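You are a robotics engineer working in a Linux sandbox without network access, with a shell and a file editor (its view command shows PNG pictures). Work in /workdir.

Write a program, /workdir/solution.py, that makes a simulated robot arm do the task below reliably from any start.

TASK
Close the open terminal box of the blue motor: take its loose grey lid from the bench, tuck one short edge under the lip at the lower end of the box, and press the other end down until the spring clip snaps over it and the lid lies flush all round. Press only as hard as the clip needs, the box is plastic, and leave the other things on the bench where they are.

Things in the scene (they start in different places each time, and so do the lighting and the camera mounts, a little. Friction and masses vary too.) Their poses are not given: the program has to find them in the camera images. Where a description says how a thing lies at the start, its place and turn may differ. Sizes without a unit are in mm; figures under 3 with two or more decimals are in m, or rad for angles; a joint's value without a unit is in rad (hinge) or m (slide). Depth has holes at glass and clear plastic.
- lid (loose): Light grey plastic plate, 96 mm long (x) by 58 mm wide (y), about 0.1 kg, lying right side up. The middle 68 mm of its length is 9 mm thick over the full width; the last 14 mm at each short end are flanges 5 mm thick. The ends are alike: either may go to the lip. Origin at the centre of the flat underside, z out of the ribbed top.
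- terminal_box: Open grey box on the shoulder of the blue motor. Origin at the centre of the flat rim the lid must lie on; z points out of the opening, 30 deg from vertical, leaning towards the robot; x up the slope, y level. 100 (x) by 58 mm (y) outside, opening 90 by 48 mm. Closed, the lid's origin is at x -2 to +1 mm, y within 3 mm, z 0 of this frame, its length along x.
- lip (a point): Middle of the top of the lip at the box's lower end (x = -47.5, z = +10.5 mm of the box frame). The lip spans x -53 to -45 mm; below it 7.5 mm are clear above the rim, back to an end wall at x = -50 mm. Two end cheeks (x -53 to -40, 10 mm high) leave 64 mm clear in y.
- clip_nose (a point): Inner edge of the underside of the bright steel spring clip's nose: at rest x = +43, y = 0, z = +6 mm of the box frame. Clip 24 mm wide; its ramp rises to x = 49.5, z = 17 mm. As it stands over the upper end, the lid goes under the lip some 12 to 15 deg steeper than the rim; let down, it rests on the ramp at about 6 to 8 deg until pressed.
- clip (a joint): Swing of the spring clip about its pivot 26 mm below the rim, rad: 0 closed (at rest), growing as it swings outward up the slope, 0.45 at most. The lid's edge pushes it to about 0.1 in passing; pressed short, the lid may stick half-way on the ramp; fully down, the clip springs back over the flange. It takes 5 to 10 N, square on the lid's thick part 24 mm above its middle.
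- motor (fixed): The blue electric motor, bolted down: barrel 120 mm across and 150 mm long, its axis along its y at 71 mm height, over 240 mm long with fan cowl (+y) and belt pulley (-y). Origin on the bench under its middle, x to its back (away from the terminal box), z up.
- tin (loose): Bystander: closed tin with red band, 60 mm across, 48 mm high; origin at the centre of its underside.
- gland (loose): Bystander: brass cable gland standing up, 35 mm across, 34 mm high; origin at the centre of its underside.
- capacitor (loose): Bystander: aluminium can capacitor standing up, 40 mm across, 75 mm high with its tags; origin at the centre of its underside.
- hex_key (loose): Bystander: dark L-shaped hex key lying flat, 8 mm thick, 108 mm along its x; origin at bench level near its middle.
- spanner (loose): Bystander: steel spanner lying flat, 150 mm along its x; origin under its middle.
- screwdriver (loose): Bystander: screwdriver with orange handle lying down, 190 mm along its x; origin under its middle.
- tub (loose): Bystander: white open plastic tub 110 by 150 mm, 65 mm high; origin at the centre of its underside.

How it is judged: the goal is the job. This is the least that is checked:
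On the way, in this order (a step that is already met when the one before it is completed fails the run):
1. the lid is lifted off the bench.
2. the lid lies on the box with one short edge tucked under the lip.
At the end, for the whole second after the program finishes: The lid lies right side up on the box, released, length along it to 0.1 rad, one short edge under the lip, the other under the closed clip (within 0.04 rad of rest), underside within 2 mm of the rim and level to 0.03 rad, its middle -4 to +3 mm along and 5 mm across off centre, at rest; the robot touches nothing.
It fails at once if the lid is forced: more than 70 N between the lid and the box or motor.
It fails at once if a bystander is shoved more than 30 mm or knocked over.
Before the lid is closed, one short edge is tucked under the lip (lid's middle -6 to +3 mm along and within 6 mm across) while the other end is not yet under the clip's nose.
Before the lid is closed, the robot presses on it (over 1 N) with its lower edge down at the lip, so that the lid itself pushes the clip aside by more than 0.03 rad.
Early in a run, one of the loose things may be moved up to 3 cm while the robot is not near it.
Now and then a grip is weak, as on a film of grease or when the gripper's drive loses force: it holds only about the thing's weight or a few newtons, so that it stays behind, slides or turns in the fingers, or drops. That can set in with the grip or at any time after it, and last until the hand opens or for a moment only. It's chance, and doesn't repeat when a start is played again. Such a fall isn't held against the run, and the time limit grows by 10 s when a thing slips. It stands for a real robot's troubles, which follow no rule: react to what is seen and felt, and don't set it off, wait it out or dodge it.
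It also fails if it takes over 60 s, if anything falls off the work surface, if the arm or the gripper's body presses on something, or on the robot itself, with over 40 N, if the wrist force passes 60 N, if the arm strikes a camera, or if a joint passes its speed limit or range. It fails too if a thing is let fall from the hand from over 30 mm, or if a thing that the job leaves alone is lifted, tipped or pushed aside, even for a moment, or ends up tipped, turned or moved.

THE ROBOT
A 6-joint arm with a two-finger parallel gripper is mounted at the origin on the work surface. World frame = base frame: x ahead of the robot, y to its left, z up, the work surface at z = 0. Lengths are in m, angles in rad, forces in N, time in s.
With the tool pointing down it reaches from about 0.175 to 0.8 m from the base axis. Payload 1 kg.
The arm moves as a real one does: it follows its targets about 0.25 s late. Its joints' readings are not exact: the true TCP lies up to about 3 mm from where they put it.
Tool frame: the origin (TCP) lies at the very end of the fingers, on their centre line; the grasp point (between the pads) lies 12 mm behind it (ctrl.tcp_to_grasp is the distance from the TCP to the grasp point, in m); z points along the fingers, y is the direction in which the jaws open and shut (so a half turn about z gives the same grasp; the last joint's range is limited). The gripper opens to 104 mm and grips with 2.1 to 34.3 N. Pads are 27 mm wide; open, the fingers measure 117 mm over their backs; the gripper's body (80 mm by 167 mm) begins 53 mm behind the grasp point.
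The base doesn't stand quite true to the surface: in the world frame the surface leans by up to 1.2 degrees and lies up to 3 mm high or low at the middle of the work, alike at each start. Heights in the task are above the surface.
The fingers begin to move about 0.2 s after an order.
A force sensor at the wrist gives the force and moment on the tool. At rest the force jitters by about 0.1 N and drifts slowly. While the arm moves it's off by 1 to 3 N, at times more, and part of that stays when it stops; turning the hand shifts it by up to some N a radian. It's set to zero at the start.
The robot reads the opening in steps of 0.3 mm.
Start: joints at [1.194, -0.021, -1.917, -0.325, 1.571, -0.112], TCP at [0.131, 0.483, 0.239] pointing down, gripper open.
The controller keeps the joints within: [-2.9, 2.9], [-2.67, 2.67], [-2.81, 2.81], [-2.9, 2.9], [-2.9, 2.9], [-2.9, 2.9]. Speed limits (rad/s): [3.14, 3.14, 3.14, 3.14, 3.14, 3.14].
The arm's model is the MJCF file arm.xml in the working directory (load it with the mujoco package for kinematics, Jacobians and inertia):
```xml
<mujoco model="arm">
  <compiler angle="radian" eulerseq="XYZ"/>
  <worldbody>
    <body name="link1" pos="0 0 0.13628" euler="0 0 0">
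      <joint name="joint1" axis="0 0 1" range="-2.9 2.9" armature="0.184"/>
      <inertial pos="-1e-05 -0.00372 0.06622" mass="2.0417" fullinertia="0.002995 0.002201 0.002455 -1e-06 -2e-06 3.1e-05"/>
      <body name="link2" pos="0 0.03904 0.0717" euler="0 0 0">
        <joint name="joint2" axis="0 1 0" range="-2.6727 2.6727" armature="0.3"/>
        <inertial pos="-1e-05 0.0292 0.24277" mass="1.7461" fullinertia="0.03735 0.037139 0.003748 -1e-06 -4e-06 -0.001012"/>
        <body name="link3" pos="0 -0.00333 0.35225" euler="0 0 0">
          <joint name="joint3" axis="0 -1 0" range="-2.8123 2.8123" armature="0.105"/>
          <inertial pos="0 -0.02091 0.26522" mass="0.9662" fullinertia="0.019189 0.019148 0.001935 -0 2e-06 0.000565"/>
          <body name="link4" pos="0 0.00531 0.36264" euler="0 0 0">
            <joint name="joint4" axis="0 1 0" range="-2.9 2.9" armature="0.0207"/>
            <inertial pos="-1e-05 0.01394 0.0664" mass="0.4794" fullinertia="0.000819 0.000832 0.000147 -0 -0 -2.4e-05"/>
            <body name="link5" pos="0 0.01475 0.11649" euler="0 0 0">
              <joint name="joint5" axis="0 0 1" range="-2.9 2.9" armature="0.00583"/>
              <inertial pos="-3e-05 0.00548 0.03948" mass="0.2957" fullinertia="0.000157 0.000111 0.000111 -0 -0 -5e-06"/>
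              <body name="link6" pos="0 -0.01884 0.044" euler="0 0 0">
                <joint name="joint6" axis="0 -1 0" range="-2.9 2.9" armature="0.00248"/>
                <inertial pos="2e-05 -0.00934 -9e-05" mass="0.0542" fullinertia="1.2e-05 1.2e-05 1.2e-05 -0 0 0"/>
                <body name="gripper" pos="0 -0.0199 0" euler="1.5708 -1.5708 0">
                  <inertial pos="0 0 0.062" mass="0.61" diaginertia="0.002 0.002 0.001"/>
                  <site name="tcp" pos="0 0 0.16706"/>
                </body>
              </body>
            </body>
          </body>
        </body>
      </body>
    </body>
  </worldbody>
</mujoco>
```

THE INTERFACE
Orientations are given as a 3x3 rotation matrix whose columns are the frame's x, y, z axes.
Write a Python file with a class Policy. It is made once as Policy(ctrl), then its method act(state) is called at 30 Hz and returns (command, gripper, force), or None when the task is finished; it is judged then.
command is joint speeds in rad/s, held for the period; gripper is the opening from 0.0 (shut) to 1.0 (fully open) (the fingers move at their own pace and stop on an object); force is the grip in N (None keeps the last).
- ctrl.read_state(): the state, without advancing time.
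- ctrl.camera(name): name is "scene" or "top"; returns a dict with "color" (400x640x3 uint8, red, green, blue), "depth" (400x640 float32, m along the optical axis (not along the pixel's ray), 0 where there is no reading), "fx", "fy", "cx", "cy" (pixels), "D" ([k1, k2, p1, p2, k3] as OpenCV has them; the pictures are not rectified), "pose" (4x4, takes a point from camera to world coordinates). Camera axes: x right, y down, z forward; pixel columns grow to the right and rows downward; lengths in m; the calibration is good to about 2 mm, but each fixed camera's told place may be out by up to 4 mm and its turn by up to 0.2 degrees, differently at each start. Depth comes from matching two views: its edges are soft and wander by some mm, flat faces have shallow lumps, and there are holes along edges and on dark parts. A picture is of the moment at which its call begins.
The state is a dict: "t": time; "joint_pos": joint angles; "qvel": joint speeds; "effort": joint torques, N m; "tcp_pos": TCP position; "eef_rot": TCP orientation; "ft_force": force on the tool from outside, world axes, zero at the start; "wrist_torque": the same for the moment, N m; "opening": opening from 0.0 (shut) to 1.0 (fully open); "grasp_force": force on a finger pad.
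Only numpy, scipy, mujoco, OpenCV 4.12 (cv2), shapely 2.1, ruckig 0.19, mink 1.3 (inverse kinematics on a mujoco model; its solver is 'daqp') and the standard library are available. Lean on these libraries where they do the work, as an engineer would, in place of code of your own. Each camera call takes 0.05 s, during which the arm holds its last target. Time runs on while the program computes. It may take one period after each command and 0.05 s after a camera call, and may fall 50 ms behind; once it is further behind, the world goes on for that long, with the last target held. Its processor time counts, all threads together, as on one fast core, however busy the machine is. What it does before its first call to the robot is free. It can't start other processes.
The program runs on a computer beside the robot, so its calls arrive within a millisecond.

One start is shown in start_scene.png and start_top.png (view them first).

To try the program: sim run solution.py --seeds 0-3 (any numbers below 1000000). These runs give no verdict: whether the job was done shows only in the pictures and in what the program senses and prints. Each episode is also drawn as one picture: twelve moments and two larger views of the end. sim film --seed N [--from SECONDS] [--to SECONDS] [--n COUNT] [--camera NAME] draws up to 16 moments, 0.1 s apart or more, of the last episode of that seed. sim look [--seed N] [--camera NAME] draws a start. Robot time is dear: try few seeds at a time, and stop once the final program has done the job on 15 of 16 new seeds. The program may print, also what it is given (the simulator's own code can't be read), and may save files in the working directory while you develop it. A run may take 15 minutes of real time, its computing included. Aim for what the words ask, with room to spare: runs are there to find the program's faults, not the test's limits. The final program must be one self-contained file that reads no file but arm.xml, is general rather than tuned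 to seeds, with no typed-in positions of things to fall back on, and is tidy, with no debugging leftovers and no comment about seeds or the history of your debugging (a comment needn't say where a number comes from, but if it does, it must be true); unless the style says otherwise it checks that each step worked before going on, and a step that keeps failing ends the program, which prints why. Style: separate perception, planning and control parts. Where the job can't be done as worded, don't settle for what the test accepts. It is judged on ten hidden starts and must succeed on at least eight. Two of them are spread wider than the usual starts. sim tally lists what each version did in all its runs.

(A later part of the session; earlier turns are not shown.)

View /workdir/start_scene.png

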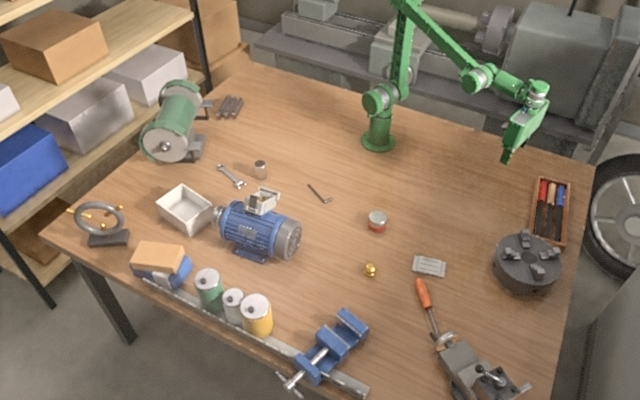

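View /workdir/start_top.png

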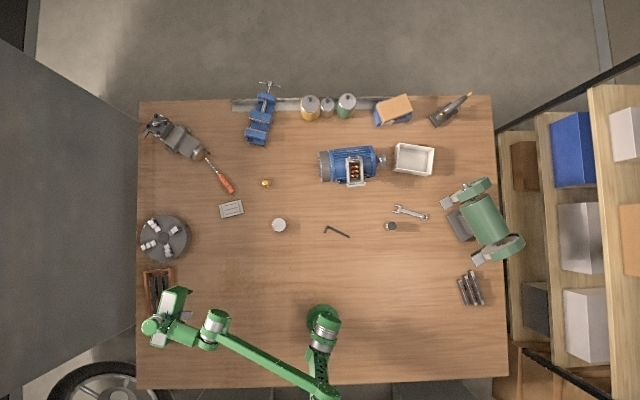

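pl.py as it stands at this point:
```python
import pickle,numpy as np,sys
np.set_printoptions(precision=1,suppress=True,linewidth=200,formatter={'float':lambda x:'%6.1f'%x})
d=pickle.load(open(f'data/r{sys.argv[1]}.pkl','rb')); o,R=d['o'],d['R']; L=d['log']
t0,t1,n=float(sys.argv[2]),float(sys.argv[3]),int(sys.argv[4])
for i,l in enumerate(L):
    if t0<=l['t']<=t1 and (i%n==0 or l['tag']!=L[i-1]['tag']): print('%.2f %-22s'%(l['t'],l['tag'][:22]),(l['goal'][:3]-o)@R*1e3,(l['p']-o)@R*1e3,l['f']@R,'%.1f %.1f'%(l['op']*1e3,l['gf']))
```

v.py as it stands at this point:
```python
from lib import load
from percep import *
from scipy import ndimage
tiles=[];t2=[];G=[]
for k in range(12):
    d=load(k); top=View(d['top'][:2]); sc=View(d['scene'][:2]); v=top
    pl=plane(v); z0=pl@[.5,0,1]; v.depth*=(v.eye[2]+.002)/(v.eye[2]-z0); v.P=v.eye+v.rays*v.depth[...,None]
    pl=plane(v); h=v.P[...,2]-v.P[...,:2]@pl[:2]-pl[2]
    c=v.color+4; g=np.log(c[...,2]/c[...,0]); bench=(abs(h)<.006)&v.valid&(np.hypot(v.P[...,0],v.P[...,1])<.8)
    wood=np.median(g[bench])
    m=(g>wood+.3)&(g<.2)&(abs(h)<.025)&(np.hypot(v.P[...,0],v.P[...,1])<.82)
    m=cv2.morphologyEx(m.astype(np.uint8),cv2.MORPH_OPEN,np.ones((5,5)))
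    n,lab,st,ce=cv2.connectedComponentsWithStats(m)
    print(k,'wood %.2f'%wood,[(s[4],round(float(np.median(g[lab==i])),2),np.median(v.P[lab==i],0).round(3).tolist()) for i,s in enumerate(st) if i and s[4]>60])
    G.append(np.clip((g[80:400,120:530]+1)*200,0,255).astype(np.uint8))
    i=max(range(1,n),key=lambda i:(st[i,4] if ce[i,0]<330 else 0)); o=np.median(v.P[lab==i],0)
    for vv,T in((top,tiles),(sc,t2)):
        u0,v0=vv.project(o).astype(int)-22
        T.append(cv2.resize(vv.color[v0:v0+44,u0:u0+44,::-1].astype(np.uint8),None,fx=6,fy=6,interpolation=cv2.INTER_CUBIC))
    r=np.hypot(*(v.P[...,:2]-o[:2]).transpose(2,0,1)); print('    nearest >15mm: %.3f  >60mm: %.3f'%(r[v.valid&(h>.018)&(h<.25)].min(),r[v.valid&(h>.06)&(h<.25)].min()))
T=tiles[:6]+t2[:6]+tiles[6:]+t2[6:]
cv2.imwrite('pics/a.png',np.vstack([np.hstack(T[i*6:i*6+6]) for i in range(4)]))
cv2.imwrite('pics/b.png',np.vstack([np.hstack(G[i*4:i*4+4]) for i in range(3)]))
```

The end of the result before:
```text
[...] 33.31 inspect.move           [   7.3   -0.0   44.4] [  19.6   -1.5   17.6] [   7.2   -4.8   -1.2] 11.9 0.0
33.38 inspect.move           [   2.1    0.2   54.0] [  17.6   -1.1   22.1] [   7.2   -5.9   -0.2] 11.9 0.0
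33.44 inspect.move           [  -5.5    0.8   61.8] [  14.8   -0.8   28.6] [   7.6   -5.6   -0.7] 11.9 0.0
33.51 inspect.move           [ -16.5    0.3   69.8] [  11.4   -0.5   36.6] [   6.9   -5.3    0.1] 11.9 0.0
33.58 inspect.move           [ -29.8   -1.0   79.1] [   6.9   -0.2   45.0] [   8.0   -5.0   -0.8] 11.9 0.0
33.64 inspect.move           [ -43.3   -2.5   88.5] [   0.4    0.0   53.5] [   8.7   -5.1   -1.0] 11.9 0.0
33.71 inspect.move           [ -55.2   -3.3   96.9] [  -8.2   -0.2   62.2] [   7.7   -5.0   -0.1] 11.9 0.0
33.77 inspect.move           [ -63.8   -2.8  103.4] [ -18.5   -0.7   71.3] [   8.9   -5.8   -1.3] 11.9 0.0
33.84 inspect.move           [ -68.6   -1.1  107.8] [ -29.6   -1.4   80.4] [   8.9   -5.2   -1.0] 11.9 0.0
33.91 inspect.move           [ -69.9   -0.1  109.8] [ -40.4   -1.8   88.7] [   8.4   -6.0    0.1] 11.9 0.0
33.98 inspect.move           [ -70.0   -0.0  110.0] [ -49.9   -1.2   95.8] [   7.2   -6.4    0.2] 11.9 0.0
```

```bash
cd /workdir; sed -i 's/, {grasp}")/, shift {grasp.shift} tilt {grasp.tilt:.2f}")/' solution.py; cat solution.py tail.py > dev.py; sim run dev.py --seeds 1-6
cat > fin.py <<'E'
import pickle,numpy as np,sys,cv2,glob,os
fs=sorted(glob.glob('data/r*.pkl'),key=os.path.getmtime)[-int(sys.argv[1]):]
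T=[]
for f in fs:
    d=pickle.load(open(f,'rb')); r=[]
    for im,uv in((d['pics'][-1][1],d['uv']),(d['side'],d['uvs'])):
        u,v=uv.astype(int)-22; r.append(cv2.resize(im[v:v+44,u:u+44,::-1],None,fx=5,fy=5,interpolation=cv2.INTER_CUBIC))
    t=np.vstack(r); cv2.putText(t,f[6:13],(3,14),0,.5,(0,255,255),1); T.append(t)
while len(T)%8 and len(T)>8: T.append(T[0]*0)
cv2.imwrite('pics/a.png',np.vstack([np.hstack(T[i:i+8]) for i in range(0,len(T),8)]))
E
python fin.py 7
```

View /workdir/pics/a.png

```text
seed 1: ran (36.74 s, 0.16 s of it while the program computed)
  peaks (forces smoothed over 0.04 s; joint_speed as a share of its limit): {'wrist_N': 24.26, 'joint_speed': 0.6}
  printed:
     10.8 s  box felt [ 0.5 -9.5 -3.3] mm from where it was seen
     18.1 s  lid gripped, bench at -0.7 mm, shift 0.0 tilt 0.00
     26.4 s  rim met -1.2 mm, end wall -1.9 mm from plan
     33.8 s  pressed from 16.9 to 8.9 mm above the rim with up to 5.5 N
     35.4 s  lid seen -5.6 along, -2.3 mm across the box, turned +0.06 rad
     35.4 s  the box is closed
    log 560_021
seed 2: ran (36.61 s, 0.12 s of it while the program computed)
  peaks (forces smoothed over 0.04 s; joint_speed as a share of its limit): {'wrist_N': 14.39, 'joint_speed': 0.68}
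  printed:
     11.4 s  box felt [-5.1 -5.7 -1.9] mm from where it was seen
     18.2 s  lid gripped, bench at -0.6 mm, shift 0.0 tilt 0.00
     26.3 s  rim met -0.9 mm, end wall -1.3 mm from plan
     33.7 s  pressed from 16.8 to 8.9 mm above the rim with up to 5.5 N
     35.3 s  lid seen -3.5 along, -1.6 mm across the box, turned -0.02 rad
     35.3 s  the box is closed
    log 482_178
seed 3: ran (36.73 s, 0.12 s of it while the program computed)
  peaks (forces smoothed over 0.04 s; joint_speed as a share of its limit): {'wrist_N': 14.95, 'joint_speed': 0.66}
  printed:
     11.0 s  box felt [-1.2 -0.9 -0.7] mm from where it was seen
     18.1 s  lid gripped, bench at -0.1 mm, shift 0.0 tilt 0.00
     26.4 s  rim met -1.2 mm, end wall -3.7 mm from plan
     33.8 s  pressed from 17.8 to 9.0 mm above the rim with up to 5.2 N
     35.4 s  lid seen -4.0 along, -4.0 mm across the box, turned +0.03 rad
     35.4 s  the box is closed
    log 506_117
seed 4: ran (35.3 s, 0.12 s of it while the program computed)
  peaks (forces smoothed over 0.04 s; joint_speed as a share of its limit): {'wrist_N': 7.91, 'joint_speed': 0.66}
  printed:
     10.4 s  box felt [ 1.3  2.4 -4.2] mm from where it was seen
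     17.3 s  lid gripped, bench at -0.2 mm, shift 0.0 tilt 0.00
     25.0 s  rim met -0.5 mm, end wall -1.5 mm from plan
     32.4 s  pressed from 17.5 to 9.1 mm above the rim with up to 5.2 N
     34.0 s  lid seen -3.3 along, +1.0 mm across the box, turned -0.01 rad
     34.0 s  the box is closed
    log 522_051
seed 5: ran (35.97 s, 0.05 s of it while the program computed)
  peaks (forces smoothed over 0.04 s; joint_speed as a share of its limit): {'wrist_N': 11.66, 'joint_speed': 0.66}
  printed:
     10.4 s  box felt [ 2.7 -2.   0.8] mm from where it was seen
     17.6 s  lid gripped, bench at 0.2 mm, shift 0.0 tilt 0.00
     25.7 s  rim met -0.5 mm, end wall -0.0 mm from plan
     33.0 s  pressed from 16.6 to 9.0 mm above the rim with up to 5.0 N
     34.6 s  lid seen -4.0 along, -0.2 mm across the box, turned -0.02 rad
     34.6 s  the box is closed
    log 581_089
seed 6: ran (36.47 s, 0.05 s of it while the program computed)
  peaks (forces smoothed over 0.04 s; joint_speed as a share of its limit): {'wrist_N': 15.38, 'joint_speed': 0.68}
  printed:
     10.8 s  box felt [ 0.8  1.5 -4.9] mm from where it was seen
     17.6 s  lid gripped, bench at -0.0 mm, shift 0.0 tilt 0.00
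     26.2 s  rim met -1.6 mm, end wall -4.0 mm from plan
     33.5 s  pressed from 16.8 to 8.9 mm above the rim with up to 5.3 N
     35.1 s  lid seen -1.5 along, +0.3 mm across the box, turned -0.02 rad
     35.1 s  the box is closed
    log 496_026
seed 1 drawn, picture: /workdir/pics/film_20_1.png
seed 2 drawn, picture: /workdir/pics/film_20_2.png
seed 3 drawn, picture: /workdir/pics/film_20_3.png
seed 4 drawn, picture: /workdir/pics/film_20_4.png
seed 5 drawn, picture: /workdir/pics/film_20_5.png
seed 6 drawn, picture: /workdir/pics/film_20_6.png
6 run
```

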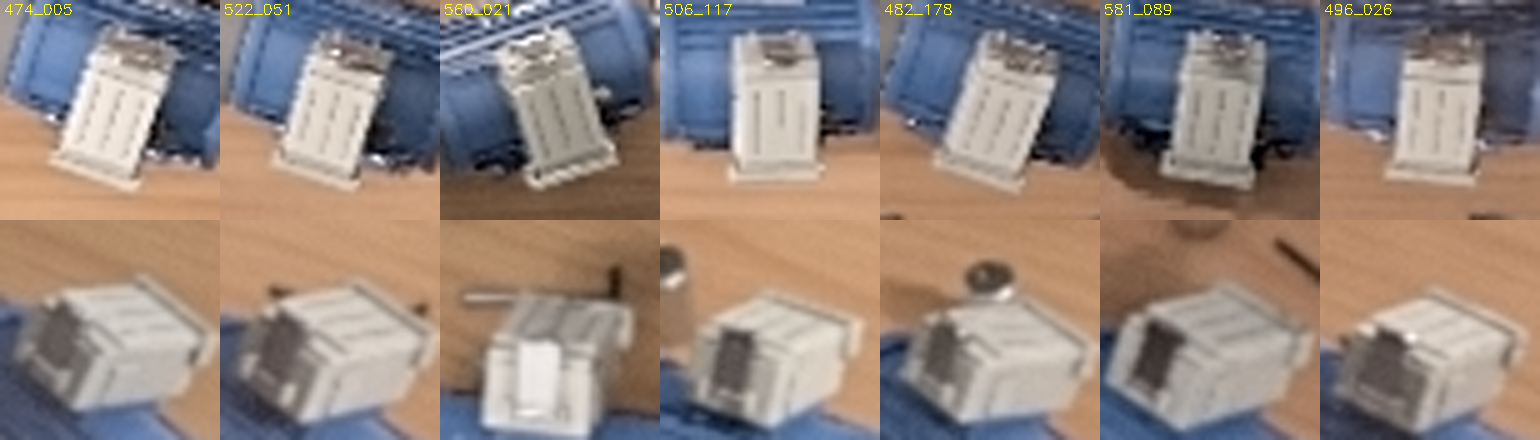

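```bash
cd /workdir; python pl.py 506_117 9.5 11.1 4; python pl.py 506_117 21.5 34 4 | cut -c1-120; python pl.py 560_021 9.5 11 2; python pl.py 496_026 21.5 28 4
cat > v.py <<'E'
import pickle,numpy as np,cv2
T=[]
for f in ('506_117','560_021','474_005'):
    d=pickle.load(open(f'data/r{f}.pkl','rb')); r=[]
    for im in(d['pics'][0][1],d['pics'][-1][1]):
        u,v=d['uv'].astype(int)-20; r.append(cv2.resize(im[v:v+40,u:u+40,::-1],None,fx=12,fy=12,interpolation=cv2.INTER_NEAREST))
    T.append(np.vstack(r))
cv2.imwrite('pics/a.png',np.hstack(T))
E
python v.py
```

View /workdir/pics/a.png

```text
9.62 feel_box.move          [ -15.5    0.8   -4.3] [ -15.5    1.0    2.9] [   0.1   -1.6    0.7] 88.0 0.0
9.75 feel_box.settle        [ -15.5    0.8   -5.0] [ -15.5    1.0   -0.5] [   0.8   -1.4    0.5] 88.0 0.0
9.88 feel_box.settle        [ -15.5    0.8   -5.0] [ -15.6    1.0   -3.3] [   0.5   -1.7    0.5] 88.0 0.0
10.02 feel_box.settle        [ -15.5    0.8   -5.0] [ -15.5    1.0   -4.5] [   0.1   -1.1    0.1] 88.0 0.0
10.05 feel_box.fingers       [ -15.5    0.8   -5.0] [ -15.5    1.0   -4.7] [   0.1   -1.3    0.2] 88.0 0.0
10.15 feel_box.fingers       [ -15.5    0.8   -5.0] [ -15.5    1.0   -4.9] [   0.2   -1.5    0.2] 88.0 0.0
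10.28 feel_box.fingers       [ -15.5    0.8   -5.0] [ -15.4    1.0   -5.1] [   0.2   -1.5    0.7] 84.7 0.0
10.42 feel_box.fingers       [ -15.5    0.8   -5.0] [ -15.7    0.0   -5.0] [  -1.6   -2.3    3.7] 58.2 9.9
10.48 feel_box               [ -15.5    0.0   -5.0] [ -15.7   -0.0   -5.0] [  -1.5   -2.6    2.2] 58.2 10.0
10.52 feel_box.fingers       [ -15.5    0.0   -5.0] [ -15.7    0.0   -5.0] [  -1.6   -2.5    2.6] 58.2 10.0
10.55 feel_box.fingers       [ -15.5    0.0   -5.0] [ -15.7    0.0   -5.0] [  -1.5   -2.4    2.3] 58.2 10.0
10.68 feel_box.fingers       [ -15.5    0.0   -5.0] [ -15.7    0.0   -5.0] [  -1.5   -2.2    2.0] 58.2 10.0
10.82 feel_box.fingers       [ -15.5    0.0   -5.0] [ -15.0    1.6   -5.2] [   0.4   -1.2    0.4] 73.1 0.0
10.95 feel_box.fingers       [ -15.5    0.0   -5.0] [ -15.3    0.8   -5.2] [   0.0   -1.1    0.2] 77.7 0.0
11.02 find_lid.withdraw.move [ -15.5    0.0   -4.9] [ -15.3    0.6   -5.2] [   0.2   -1.4    0.4] 78.0 0.0
11.08 find_lid.withdraw.move [ -15.5    0.0   -3.5] [ -15.4    0.5   -5.2] [   0.2   -1.3   -0.0] 78.0 0.0
21.58 tuck.move              [  13.3    0.0   24.3] [  12.8   -0.5   42.6] [  -0.1   -1.2    0.7] 57.9 30.0
21.72 tuck.move              [  13.3    0.0   18.7] [  13.1   -0.4   33.7] [   0.5   -1.6    0.9] 57.9 30.0
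21.82 tuck.settle            [  13.3    0.0   18.6] [  13.1   -0.3   27.2] [   0.1   -1.6    0.1] 57.9 30.0
21.85 tuck.settle            [  13.3    0.0   18.6] [  13.1   -0.3   25.4] [   0.5   -1.6   -0.4] 57.9 30.0
21.98 tuck.settle            [  13.3    0.0   18.6] [  13.1   -0.2   21.0] [  -0.4   -1.6   -0.3] 57.9 30.0
22.12 tuck.settle            [  13.3    0.0   18.6] [  13.2   -0.2   19.4] [  -0.3   -1.7   -0.3] 57.9 30.0
22.25 tuck.settle            [  13.3    0.0   18.6] [  13.2   -0.2   18.8] [  -0.4   -1.2   -0.3] 57.9 30.0
22.35 tuck.touch             [  13.3    0.0   18.3] [  13.2   -0.2   18.7] [  -0.3   -1.3    0.1] 57.9 30.0
22.38 tuck.touch             [  13.3    0.0   18.1] [  13.2   -0.2   18.6] [  -0.5   -1.3   -0.0] 57.9 30.0
22.52 tuck.touch             [  13.3    0.0   17.2] [  13.2   -0.1   18.4] [  -0.2   -1.5   -0.2] 57.9 30.0
22.65 tuck.touch             [  13.3    0.0   16.2] [  13.3   -0.0   17.8] [   0.1   -1.7    0.3] 57.9 30.0
22.78 tuck.touch             [  13.3    0.0   15.3] [  13.3   -0.0   17.0] [   0.0   -1.5   -0.2] 57.9 30.0
22.92 tuck.touch             [  13.3    0.0   14.4] [  13.3    0.0   16.1] [  -0.1   -1.2    0.1] 57.9 30.0
23.05 tuck.touch             [  13.3    0.0   13.4] [  13.3    0.0   15.1] [  -0.2   -1.5   -0.2] 57.9 30.0
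23.18 tuck.touch             [  13.3    0.0   12.5] [  13.3    0.0   14.2] [   0.2   -1.4    0.3] 57.9 30.0
23.32 tuck.touch             [  13.3    0.0   11.6] [  13.3    0.0   13.3] [   0.3   -1.5   -0.2] 57.9 30.0
23.45 tuck.touch             [  13.3    0.0   10.6] [  13.3    0.0   12.4] [  -0.3   -1.1   -0.4] 57.9 30.0
23.58 tuck.touch             [  13.3    0.0    9.7] [  13.4    0.0   11.5] [  -0.6   -1.6    0.6] 57.9 30.0
23.72 tuck.touch             [  13.3    0.0   11.8] [  13.7   -0.0   11.2] [  -1.2   -1.0    3.1] 57.9 30.0
23.75 tuck                   [  13.3    0.0   11.8] [  13.7   -0.0   11.2] [  -0.7   -1.1    2.8] 57.9 30.0
23.85 tuck                   [  13.3    0.0   11.8] [  13.7   -0.0   11.3] [  -0.6   -1.3    1.7] 57.9 30.0
23.98 tuck                   [  13.3    0.0   11.8] [  13.7   -0.0   11.4] [  -0.3   -1.5    1.3] 57.9 30.0
24.05 tuck.touch             [  13.0   -0.0   11.8] [  13.7   -0.0   11.4] [  -0.3   -1.2    1.2] 57.9 30.0
24.12 tuck.touch             [  12.3    0.0   11.8] [  13.7   -0.0   11.5] [  -0.5   -1.3    0.7] 57.9 30.0
24.25 tuck.touch             [  11.0   -0.0   11.8] [  13.3    0.2   11.5] [   0.1   -1.3    0.8] 57.9 30.0
24.38 tuck.touch             [   9.7    0.0   11.8] [  12.2    0.2   11.5] [  -0.0   -1.0    0.8] 57.9 30.0
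24.52 tuck.touch             [   8.3   -0.0   11.8] [  10.9    0.2   11.5] [   0.2   -1.4    0.8] 57.9 30.0
24.65 tuck.touch             [   7.0   -0.0   11.8] [   9.6    0.1   11.5] [   0.3   -1.4    0.2] 57.9 30.0
24.78 tuck.touch             [   5.7    0.0   11.8] [   8.2    0.0   11.6] [  -0.2   -1.4    0.3] 57.9 30.0
24.92 tuck.touch             [   4.3   -0.0   11.8] [   6.9    0.0   11.7] [  -0.1   -1.5   -0.1] 57.9 30.0
25.05 tuck.touch             [   3.0   -0.0   11.8] [   5.7    0.0   11.8] [  -0.0   -0.9   -0.2] 57.9 30.0
25.18 tuck.touch             [   1.7    0.0   11.8] [   4.4   -0.0   11.9] [   0.4   -1.3   -0.2] 57.9 30.0
25.32 tuck.touch             [   0.3   -0.0   11.8] [   3.2   -0.0   12.0] [  -0.1   -1.4   -0.1] 57.9 30.0
25.45 tuck.touch             [  -1.0   -0.0   11.8] [   1.9   -0.0   12.1] [  -0.0   -1.2    0.0] 57.9 30.0
25.58 tuck.touch             [  -2.3    0.0   11.8] [   0.5   -0.0   11.9] [  -0.4   -1.3   -0.1] 57.9 30.0
25.72 tuck.touch             [  -3.7    0.0   11.8] [  -0.9    0.0   11.8] [  -0.0   -1.8   -0.2] 57.9 30.0
25.85 tuck.touch             [  -5.0   -0.0   11.8] [  -2.3    0.0   11.7] [   0.1   -1.7   -0.0] 57.9 30.0
25.98 tuck.touch             [  -6.3    0.0   11.8] [  -3.6    0.0   11.7] [  -0.4   -1.7   -0.6] 57.9 30.0
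26.12 tuck.touch             [  -7.7   -0.0   11.8] [  -5.0    0.0   11.7] [  -0.3   -1.2   -0.2] 57.9 30.0
26.25 tuck.touch             [  -9.0   -0.0   11.8] [  -6.1    0.1   11.8] [   1.0   -1.4   -0.4] 57.9 30.0
26.38 tuck.touch             [  -2.4   -0.0   11.8] [  -6.2    0.5   12.4] [   3.1   -2.1   -0.8] 57.9 30.0
26.45 tuck                   [  -5.6    0.0   11.8] [  -6.1    0.5   12.3] [   2.8   -1.6    0.3] 57.9 30.0
26.52 tuck                   [  -5.6    0.0   11.8] [  -6.1    0.6   11.7] [   1.4   -1.8    0.4] 57.9 30.0
26.65 tuck                   [  -5.6    0.0   11.8] [  -6.0    0.6   11.4] [   0.9   -1.6    1.2] 57.9 30.0
26.78 tuck                   [  -5.6    0.0   11.6] [  -6.0    0.6   11.4] [   1.1   -0.9    1.4] 57.9 30.0
26.92 tuck                   [  -5.4    0.0   10.9] [  -6.0    0.6   11.2] [   0.7   -1.0    2.5] 57.9 30.0
27.05 tuck                   [  -5.2    0.0   10.1] [  -5.9    0.5   10.8] [   0.6   -0.8    3.1] 57.9 30.0
27.18 tuck                   [  -5.0    0.0    9.4] [  -5.7    0.5   10.2] [  -0.4   -1.0    2.8] 57.9 30.0
27.32 tuck                   [  -4.9    0.0    8.6] [  -5.5    0.5    9.5] [  -0.4   -0.5    3.1] 57.9 30.0
27.45 tuck                   [  -4.8    0.0    7.9] [  -5.5    0.0    8.9] [  -0.5   -0.7    2.3] 57.9 30.0
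27.55 tuck.settle            [  -4.7    0.0    7.5] [  -5.4   -0.1    8.3] [  -1.0   -0.6    1.8] 57.9 30.0
27.58 tuck.settle            [  -4.7    0.0    7.5] [  -5.3   -0.1    8.1] [  -0.5   -1.0    1.5] 57.9 30.0
27.72 tuck.settle            [  -4.7    0.0    7.5] [  -5.2   -0.1    7.5] [  -0.2   -1.5    2.2] 57.9 30.0
27.75 tuck.fingers           [  -4.7    0.0    7.5] [  -5.2   -0.1    7.4] [  -0.7   -1.2    2.0] 57.9 30.0
27.85 tuck.fingers           [  -4.7    0.0    7.5] [  -5.1   -0.2    7.3] [  -0.5   -1.3    1.3] 57.9 30.0
27.98 tuck.fingers           [  -4.7    0.0    7.5] [  -5.0   -0.6    7.3] [   0.2   -1.6   -0.0] 61.2 0.0
28.12 tuck.fingers           [  -4.7    0.0    7.5] [  -5.1   -1.8    7.5] [   0.3   -1.7    0.1] 76.6 0.0
28.25 press_home.move        [  -4.7    0.0    7.5] [  -5.0   -1.2    7.4] [   0.2   -1.8    0.3] 78.0 0.0
28.38 press_home.move        [  -4.0    0.0   10.9] [  -4.9   -0.6    7.4] [   0.2   -1.6    0.5] 78.0 0.0
28.52 press_home.move        [  -1.8    0.0   20.7] [  -5.0   -0.0    8.0] [   0.2   -0.7    0.1] 78.0 0.0
28.65 press_home.move        [  -0.2    0.0   28.3] [  -3.8   -0.1   12.3] [  -0.5   -2.0   -0.5] 78.0 0.0
28.78 press_home.move        [   0.0    0.0   29.2] [  -1.3   -0.3   19.7] [   1.0   -1.1    1.3] 78.0 0.0
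28.92 press_home.move        [   3.6    0.0   29.2] [   0.1   -0.2   25.4] [  -0.5   -1.4   -0.1] 78.0 0.0
29.05 press_home.move        [  15.6    0.0   29.2] [   0.9    0.0   27.6] [  -0.1   -1.3    0.2] 74.7 0.0
29.18 press_home.move        [  20.0    0.0   29.2] [   6.8    0.0   28.8] [  -0.6   -1.4    0.0] 42.2 0.0
29.25 press_home.fingers     [  20.0    0.0   29.2] [  11.3   -0.1   29.6] [   0.8   -0.6    0.8] 23.5 0.0
29.32 press_home.fingers     [  20.0    0.0   29.2] [  14.6   -0.1   29.8] [   0.7   -1.3    1.0] 14.9 0.0
29.45 press_home.fingers     [  20.0    0.0   29.2] [  18.1   -0.0   29.5] [   0.7   -1.3    0.4] 12.2 0.0
29.58 press_home.fingers     [  20.0    0.0   29.2] [  19.3    0.0   29.2] [   0.4   -1.3    0.1] 11.9 0.0
29.62 press_home.settle      [  20.0    0.0   29.2] [  19.4    0.0   29.1] [   0.2   -1.1    0.2] 11.9 0.0
29.72 press_home.settle      [  20.0    0.0   29.2] [  19.7    0.0   29.1] [   0.5   -1.3    0.2] 11.9 0.0
29.82 press_home.touch       [  20.0    0.0   28.9] [  19.8    0.0   29.0] [   0.5   -1.2    0.2] 11.9 0.0
29.85 press_home.touch       [  20.0   -0.0   28.6] [  19.8    0.0   29.0] [   0.5   -1.3    0.2] 11.9 0.0
29.98 press_home.touch       [  20.0   -0.0   27.2] [  19.9    0.0   28.9] [   0.2   -1.6    0.4] 11.9 0.0
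30.12 press_home.touch       [  20.0    0.0   25.9] [  19.9    0.0   28.1] [   0.7   -1.3    0.5] 11.9 0.0
30.25 press_home.touch       [  20.0    0.0   24.6] [  20.0    0.0   27.0] [   0.2   -1.3    0.6] 11.9 0.0
30.38 press_home.touch       [  20.0   -0.0   23.2] [  20.1    0.0   25.8] [   0.2   -1.8    0.3] 11.9 0.0
30.52 press_home.touch       [  20.0   -0.0   21.9] [  20.1    0.0   24.5] [   0.0   -1.4    0.1] 11.9 0.0
30.65 press_home.touch       [  20.0    0.0   20.6] [  20.1   -0.0   23.2] [   0.4   -1.6    0.6] 11.9 0.0
30.78 press_home.touch       [  20.0    0.0   19.2] [  20.1   -0.0   21.9] [   0.6   -1.4    0.7] 11.9 0.0
30.92 press_home.touch       [  20.0    0.0   17.9] [  20.2   -0.0   20.6] [   0.4   -1.5    0.3] 11.9 0.0
31.05 press_home.touch       [  20.0    0.0   16.6] [  20.2   -0.0   19.3] [   0.6   -1.6    0.5] 11.9 0.0
31.18 press_home.touch       [  20.0    0.0   15.2] [  20.3   -0.1   18.1] [  -0.2   -1.1    1.6] 11.9 0.6
31.32 press_home.touch       [  20.0    0.0   18.3] [  20.4   -0.1   17.1] [  -0.2   -1.3    1.3] 11.9 0.5
31.35 press_home             [  20.0    0.0   18.3] [  20.3   -0.1   17.1] [   0.1   -1.5    0.9] 11.9 0.4
31.45 press_home             [  20.0    0.0   18.3] [  20.3    0.1   17.7] [   0.4   -1.8    0.4] 11.9 0.1
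31.58 press_home             [  20.0    0.0   18.3] [  20.4    0.1   18.0] [   0.3   -1.4    0.7] 11.9 0.1
31.65 press_home.press       [  20.0    0.0   18.0] [  20.5    0.1   18.1] [   0.0   -1.3    0.7] 11.9 0.1
31.72 press_home.press       [  20.0    0.0   17.6] [  20.5    0.1   18.2] [   0.1   -1.6    0.3] 11.9 0.1
31.85 press_home.press       [  20.0    0.0   16.6] [  20.5    0.1   18.2] [   0.0   -1.3    0.3] 11.9 0.1
31.98 press_home.press       [  20.0    0.0   15.7] [  20.9    0.0   18.3] [   0.1   -1.2    0.8] 11.9 0.3
32.12 press_home.press       [  20.0    0.0   14.8] [  20.9   -0.1   17.6] [   0.6   -1.1    2.0] 11.9 0.8
32.25 press_home.press       [  20.1    0.0   13.8] [  20.9    0.0   16.6] [   1.5   -1.4    2.3] 11.9 1.1
32.38 press_home.press       [  20.2   -0.0   12.9] [  21.1    0.0   15.6] [   1.4   -1.6    3.1] 11.9 1.4
32.52 press_home.press       [  20.3   -0.0   12.0] [  21.2   -0.0   14.6] [   1.6   -1.4    3.9] 11.9 1.8
32.65 press_home.press       [  20.3   -0.0   11.0] [  19.1   -0.5   12.1] [   0.5   -1.7    0.5] 11.9 0.1
32.78 press_home.press       [  20.3   -0.0   10.1] [  19.0   -0.2   11.2] [   0.3   -1.5    0.9] 11.9 0.1
32.92 press_home.press       [  20.3   -0.0    9.2] [  19.2    0.1   10.3] [   0.3   -1.5    0.6] 11.9 0.0
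33.05 press_home.press       [  20.3   -0.0    8.7] [  19.8    0.1    9.7] [   0.4   -1.7    0.4] 11.9 0.0
33.18 press_home.press       [  20.3   -0.0    8.4] [  20.1    0.0    9.1] [  -0.1   -1.2    0.7] 11.9 0.2
33.32 press_home.press       [  20.2   -0.0    8.0] [  20.5   -0.2    9.0] [  -0.6   -1.5    3.5] 11.9 1.4
33.45 press_home.press       [  20.2   -0.0    7.7] [  21.0   -0.4    9.0] [  -1.0   -1.2    4.9] 11.9 2.3
33.48 press_home.move        [  20.1   -0.0    7.8] [  21.1   -0.4    9.0] [  -1.7   -1.1    5.7] 11.9 2.6
33.58 press_home.move        [  20.1   -0.0   10.9] [  21.3   -0.5    9.0] [  -1.7   -0.8    7.1] 11.9 3.5
33.72 press_home.move        [  20.0   -0.0   16.8] [  21.2   -0.4    9.0] [   1.2   -1.8    3.1] 11.9 1.3
33.82 inspect.move           [  20.0    0.0   17.1] [  20.5    0.4   10.3] [  -0.0   -0.8    0.3] 11.9 0.0
33.85 inspect.move           [  19.8    0.0   17.4] [  20.6    0.5   11.3] [  -0.0   -0.4    0.4] 11.9 0.0
33.98 inspect.move           [  14.9    0.0   28.0] [  20.4    0.5   14.6] [   0.2   -1.4    0.4] 11.9 0.0
9.54 feel_box.move          [ -15.5    9.2   -5.0] [ -15.6    9.3    0.5] [  -5.0    0.9    1.1] 88.0 0.0
9.57 feel_box.settle        [ -15.5    9.2   -5.0] [ -15.6    9.3   -0.4] [  -4.7    1.1    1.5] 88.0 0.0
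9.61 feel_box.settle        [ -15.5    9.2   -5.0] [ -15.6    9.3   -1.3] [  -5.2    1.0    1.2] 88.0 0.0
9.68 feel_box.settle        [ -15.5    9.2   -5.0] [ -15.7    9.3   -2.8] [  -4.9    0.7    0.8] 88.0 0.0
9.74 feel_box.settle        [ -15.5    9.2   -5.0] [ -15.6    9.3   -3.7] [  -4.6    0.6    1.5] 88.0 0.0
9.81 feel_box.settle        [ -15.5    9.2   -5.0] [ -15.6    9.3   -4.3] [  -4.9    0.5    1.3] 88.0 0.0
9.88 feel_box.fingers       [ -15.5    9.2   -5.0] [ -15.5    9.3   -4.6] [  -5.0    0.8    1.3] 88.0 0.0
9.94 feel_box.fingers       [ -15.5    9.2   -5.0] [ -15.5    9.3   -4.8] [  -5.3    0.9    1.1] 88.0 0.0
10.01 feel_box.fingers       [ -15.5    9.2   -5.0] [ -15.5    9.3   -4.9] [  -5.2    0.7    1.1] 88.0 0.0
10.07 feel_box.fingers       [ -15.5    9.2   -5.0] [ -15.5    9.3   -5.0] [  -5.2    0.6    1.2] 88.0 0.0
10.14 feel_box.fingers       [ -15.5    9.2   -5.0] [ -15.5    9.3   -5.0] [  -5.2    0.5    1.2] 78.2 0.0
10.21 feel_box.fingers       [ -15.5    9.2   -5.0] [ -16.5    2.0   -4.3] [   3.6  -21.0  -14.6] 62.0 10.1
10.28 feel_box.fingers       [ -15.5    9.2   -5.0] [ -16.5    0.0   -4.2] [  -0.1  -16.5  -12.2] 57.9 10.0
10.31 feel_box               [ -15.5   -0.0   -5.0] [ -16.5    0.0   -4.2] [  -0.4  -14.7  -11.1] 57.9 10.0
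10.34 feel_box.fingers       [ -15.5   -0.0   -5.0] [ -16.5   -0.0   -4.2] [  -0.1  -14.4  -11.3] 57.9 10.0
10.41 feel_box.fingers       [ -15.5   -0.0   -5.0] [ -16.5   -0.0   -4.2] [  -1.9  -11.6   -7.8] 57.9 10.0
10.47 feel_box.fingers       [ -15.5   -0.0   -5.0] [ -16.4   -0.1   -4.2] [  -6.3   -4.4    0.9] 57.9 9.9
10.54 feel_box.fingers       [ -15.5   -0.0   -5.0] [ -16.4   -0.1   -4.3] [  -8.1   -1.4    4.1] 57.9 10.0
10.61 feel_box.fingers       [ -15.5   -0.0   -5.0] [ -15.0    3.1   -4.9] [  -4.8    0.8    0.5] 67.7 0.0
10.68 feel_box.fingers       [ -15.5   -0.0   -5.0] [ -14.7    4.0   -5.4] [  -5.4    0.6    1.1] 75.5 0.0
10.74 feel_box.fingers       [ -15.5   -0.0   -5.0] [ -14.5    4.2   -5.6] [  -4.9    0.6    0.9] 77.4 0.0
10.81 feel_box.fingers       [ -15.5   -0.0   -5.0] [ -14.5    3.6   -5.6] [  -5.5    0.9    1.0] 78.0 0.0
10.84 find_lid.withdraw.move [ -15.5   -0.0   -4.9] [ -14.7    3.1   -5.5] [  -5.2    0.9    1.3] 78.0 0.0
10.88 find_lid.withdraw.move [ -15.5   -0.0   -4.5] [ -14.8    2.4   -5.4] [  -5.2    0.8    1.2] 78.0 0.0
10.94 find_lid.withdraw.move [ -15.5   -0.0   -1.4] [ -15.3    0.8   -5.2] [  -4.5    1.2    1.5] 78.0 0.0
21.52 tuck.settle            [  13.3   -0.0   18.6] [  13.1   -0.6   25.7] [   3.1   -3.3   -0.3] 57.9 30.0
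21.65 tuck.settle            [  13.3   -0.0   18.6] [  13.1   -0.4   21.2] [   2.5   -3.8    0.1] 57.9 30.0
21.78 tuck.settle            [  13.3   -0.0   18.6] [  13.2   -0.2   19.5] [   3.0   -3.7    0.4] 57.9 30.0
21.92 tuck.settle            [  13.3   -0.0   18.6] [  13.3   -0.1   18.9] [   2.9   -3.6    0.2] 57.9 30.0
22.02 tuck.touch             [  13.3   -0.0   18.3] [  13.3   -0.1   18.7] [   2.8   -3.8    0.2] 57.9 30.0
22.05 tuck.touch             [  13.3   -0.0   18.1] [  13.2   -0.1   18.6] [   2.9   -3.8    0.1] 57.9 30.0
22.18 tuck.touch             [  13.3   -0.0   17.2] [  13.3   -0.0   18.4] [   2.9   -3.8    0.2] 57.9 30.0
22.32 tuck.touch             [  13.3    0.0   16.2] [  13.3   -0.0   17.8] [   2.5   -3.8    0.1] 57.9 30.0
22.45 tuck.touch             [  13.3   -0.0   15.3] [  13.3   -0.0   17.0] [   2.5   -3.8    0.3] 57.9 30.0
22.58 tuck.touch             [  13.3   -0.0   14.4] [  13.3   -0.0   16.1] [   2.5   -3.8    0.1] 57.9 30.0
22.72 tuck.touch             [  13.3    0.0   13.4] [  13.3   -0.0   15.1] [   2.2   -3.3    0.2] 57.9 30.0
22.85 tuck.touch             [  13.3   -0.0   12.5] [  13.3    0.0   14.2] [   2.7   -3.9    0.0] 57.9 30.0
22.98 tuck.touch             [  13.3   -0.0   11.6] [  13.3    0.0   13.3] [   2.6   -3.5    0.4] 57.9 30.0
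23.12 tuck.touch             [  13.3    0.0   10.6] [  13.3    0.0   12.3] [   2.4   -3.5    0.2] 57.9 30.0
23.25 tuck.touch             [  13.3   -0.0    9.7] [  13.3   -0.0   11.4] [   2.8   -3.9    0.2] 57.9 30.0
23.38 tuck.touch             [  13.3   -0.0   13.2] [  13.7   -0.1   10.9] [   2.1   -3.9    3.1] 57.9 30.0
23.48 tuck                   [  13.3   -0.0   11.4] [  13.8   -0.1   10.9] [   2.6   -3.6    3.4] 57.9 30.0
23.52 tuck                   [  13.3   -0.0   11.4] [  13.8   -0.1   10.9] [   2.5   -4.1    2.9] 57.9 30.0
23.65 tuck                   [  13.3   -0.0   11.4] [  13.8   -0.1   11.0] [   2.7   -4.2    1.9] 57.9 30.0
23.78 tuck.touch             [  13.0   -0.0   11.4] [  13.8   -0.1   11.1] [   2.9   -4.2    1.6] 57.9 30.0
23.92 tuck.touch             [  11.7   -0.0   11.4] [  13.5    0.1   11.1] [   2.8   -3.7    1.3] 57.9 30.0
24.05 tuck.touch             [  10.3   -0.0   11.4] [  12.7    0.2   11.1] [   3.2   -3.9    1.0] 57.9 30.0
24.18 tuck.touch             [   9.0   -0.0   11.4] [  11.5    0.3   11.2] [   2.8   -4.0    0.6] 57.9 30.0
24.32 tuck.touch             [   7.7    0.0   11.4] [  10.2    0.5   11.4] [   2.9   -3.7    0.3] 57.9 30.0
24.45 tuck.touch             [   6.3   -0.0   11.4] [   9.2    0.4   11.7] [   2.5   -4.0    0.0] 57.9 30.0
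24.58 tuck.touch             [   5.0   -0.0   11.4] [   7.9    0.2   11.6] [   3.0   -3.9    0.2] 57.9 30.0
24.72 tuck.touch             [   3.7   -0.0   11.4] [   6.4    0.1   11.4] [   2.7   -3.8    0.1] 57.9 30.0
24.85 tuck.touch             [   2.3   -0.0   11.4] [   5.1    0.0   11.3] [   2.6   -3.8    0.0] 57.9 30.0
24.98 tuck.touch             [   1.0   -0.0   11.4] [   3.7   -0.0   11.3] [   3.0   -4.2    0.3] 57.9 30.0
25.12 tuck.touch             [  -0.3   -0.0   11.4] [   2.4   -0.0   11.3] [   3.3   -3.5    0.5] 57.9 30.0
25.25 tuck.touch             [  -1.7    0.0   11.4] [   1.0   -0.0   11.3] [   2.9   -3.9    0.6] 57.9 30.0
25.38 tuck.touch             [  -3.0   -0.0   11.4] [  -0.3   -0.0   11.3] [   3.2   -3.9    0.3] 57.9 30.0
25.52 tuck.touch             [  -4.3    0.0   11.4] [  -1.6   -0.0   11.3] [   3.1   -3.8    0.3] 57.9 30.0
25.65 tuck.touch             [  -5.7   -0.0   11.4] [  -2.9    0.0   11.3] [   2.8   -3.8    0.3] 57.9 30.0
25.78 tuck.touch             [  -7.0   -0.0   11.4] [  -4.3   -0.0   11.3] [   3.1   -3.6    0.6] 57.9 30.0
25.92 tuck.touch             [  -8.3   -0.0   11.4] [  -5.6   -0.0   11.3] [   3.2   -4.0    0.4] 57.9 30.0
26.05 tuck.touch             [  -9.7   -0.0   11.4] [  -6.4   -0.1   11.5] [   4.7   -4.0   -0.1] 57.9 30.0
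26.18 tuck.touch             [  -6.0   -0.0   11.4] [  -6.5    0.0   12.0] [   6.8   -3.8   -0.9] 57.9 30.0
26.22 tuck                   [  -6.0   -0.0   11.4] [  -6.5    0.0   11.9] [   6.4   -3.8    0.8] 57.9 30.0
26.32 tuck                   [  -6.0   -0.0   11.4] [  -6.4    0.0   11.1] [   4.8   -3.2    2.4] 57.9 30.0
26.45 tuck                   [  -6.0   -0.0   11.4] [  -6.4    0.1   11.0] [   4.6   -3.7    3.0] 57.9 30.0
26.58 tuck                   [  -5.9   -0.0   11.1] [  -6.3    0.1   11.0] [   5.0   -3.5    2.8] 57.9 30.0
26.72 tuck                   [  -5.7   -0.0   10.3] [  -6.3    0.1   10.9] [   4.9   -3.4    3.1] 57.9 30.0
26.85 tuck                   [  -5.5   -0.0    9.6] [  -6.2    0.1   10.5] [   4.5   -3.8    3.3] 57.9 30.0
26.98 tuck                   [  -5.4   -0.0    8.8] [  -6.1    0.1    9.8] [   3.9   -3.7    2.7] 57.9 30.0
27.12 tuck                   [  -5.2   -0.0    8.1] [  -5.9    0.1    9.1] [   3.8   -3.3    2.8] 57.9 30.0
27.25 tuck                   [  -5.1   -0.0    7.3] [  -5.8    0.1    8.4] [   3.4   -3.9    3.4] 57.9 30.0
27.32 tuck.settle            [  -5.1   -0.0    7.1] [  -5.7    0.1    8.0] [   3.2   -3.7    3.4] 57.9 30.0
27.38 tuck.settle            [  -5.1   -0.0    7.1] [  -5.7    0.1    7.6] [   2.5   -3.9    3.3] 57.9 30.0
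27.52 tuck.fingers           [  -5.1   -0.0    7.1] [  -5.6    0.1    7.1] [   2.6   -3.5    2.4] 57.9 30.0
27.65 tuck.fingers           [  -5.1   -0.0    7.1] [  -5.5    0.1    6.9] [   2.8   -3.6    2.3] 57.9 30.0
27.78 tuck.fingers           [  -5.1   -0.0    7.1] [  -5.3   -0.1    6.8] [   3.5   -4.1    1.2] 67.7 0.0
27.92 tuck.fingers           [  -5.1   -0.0    7.1] [  -5.1   -0.9    6.8] [   3.4   -3.8    0.7] 77.4 0.0
```

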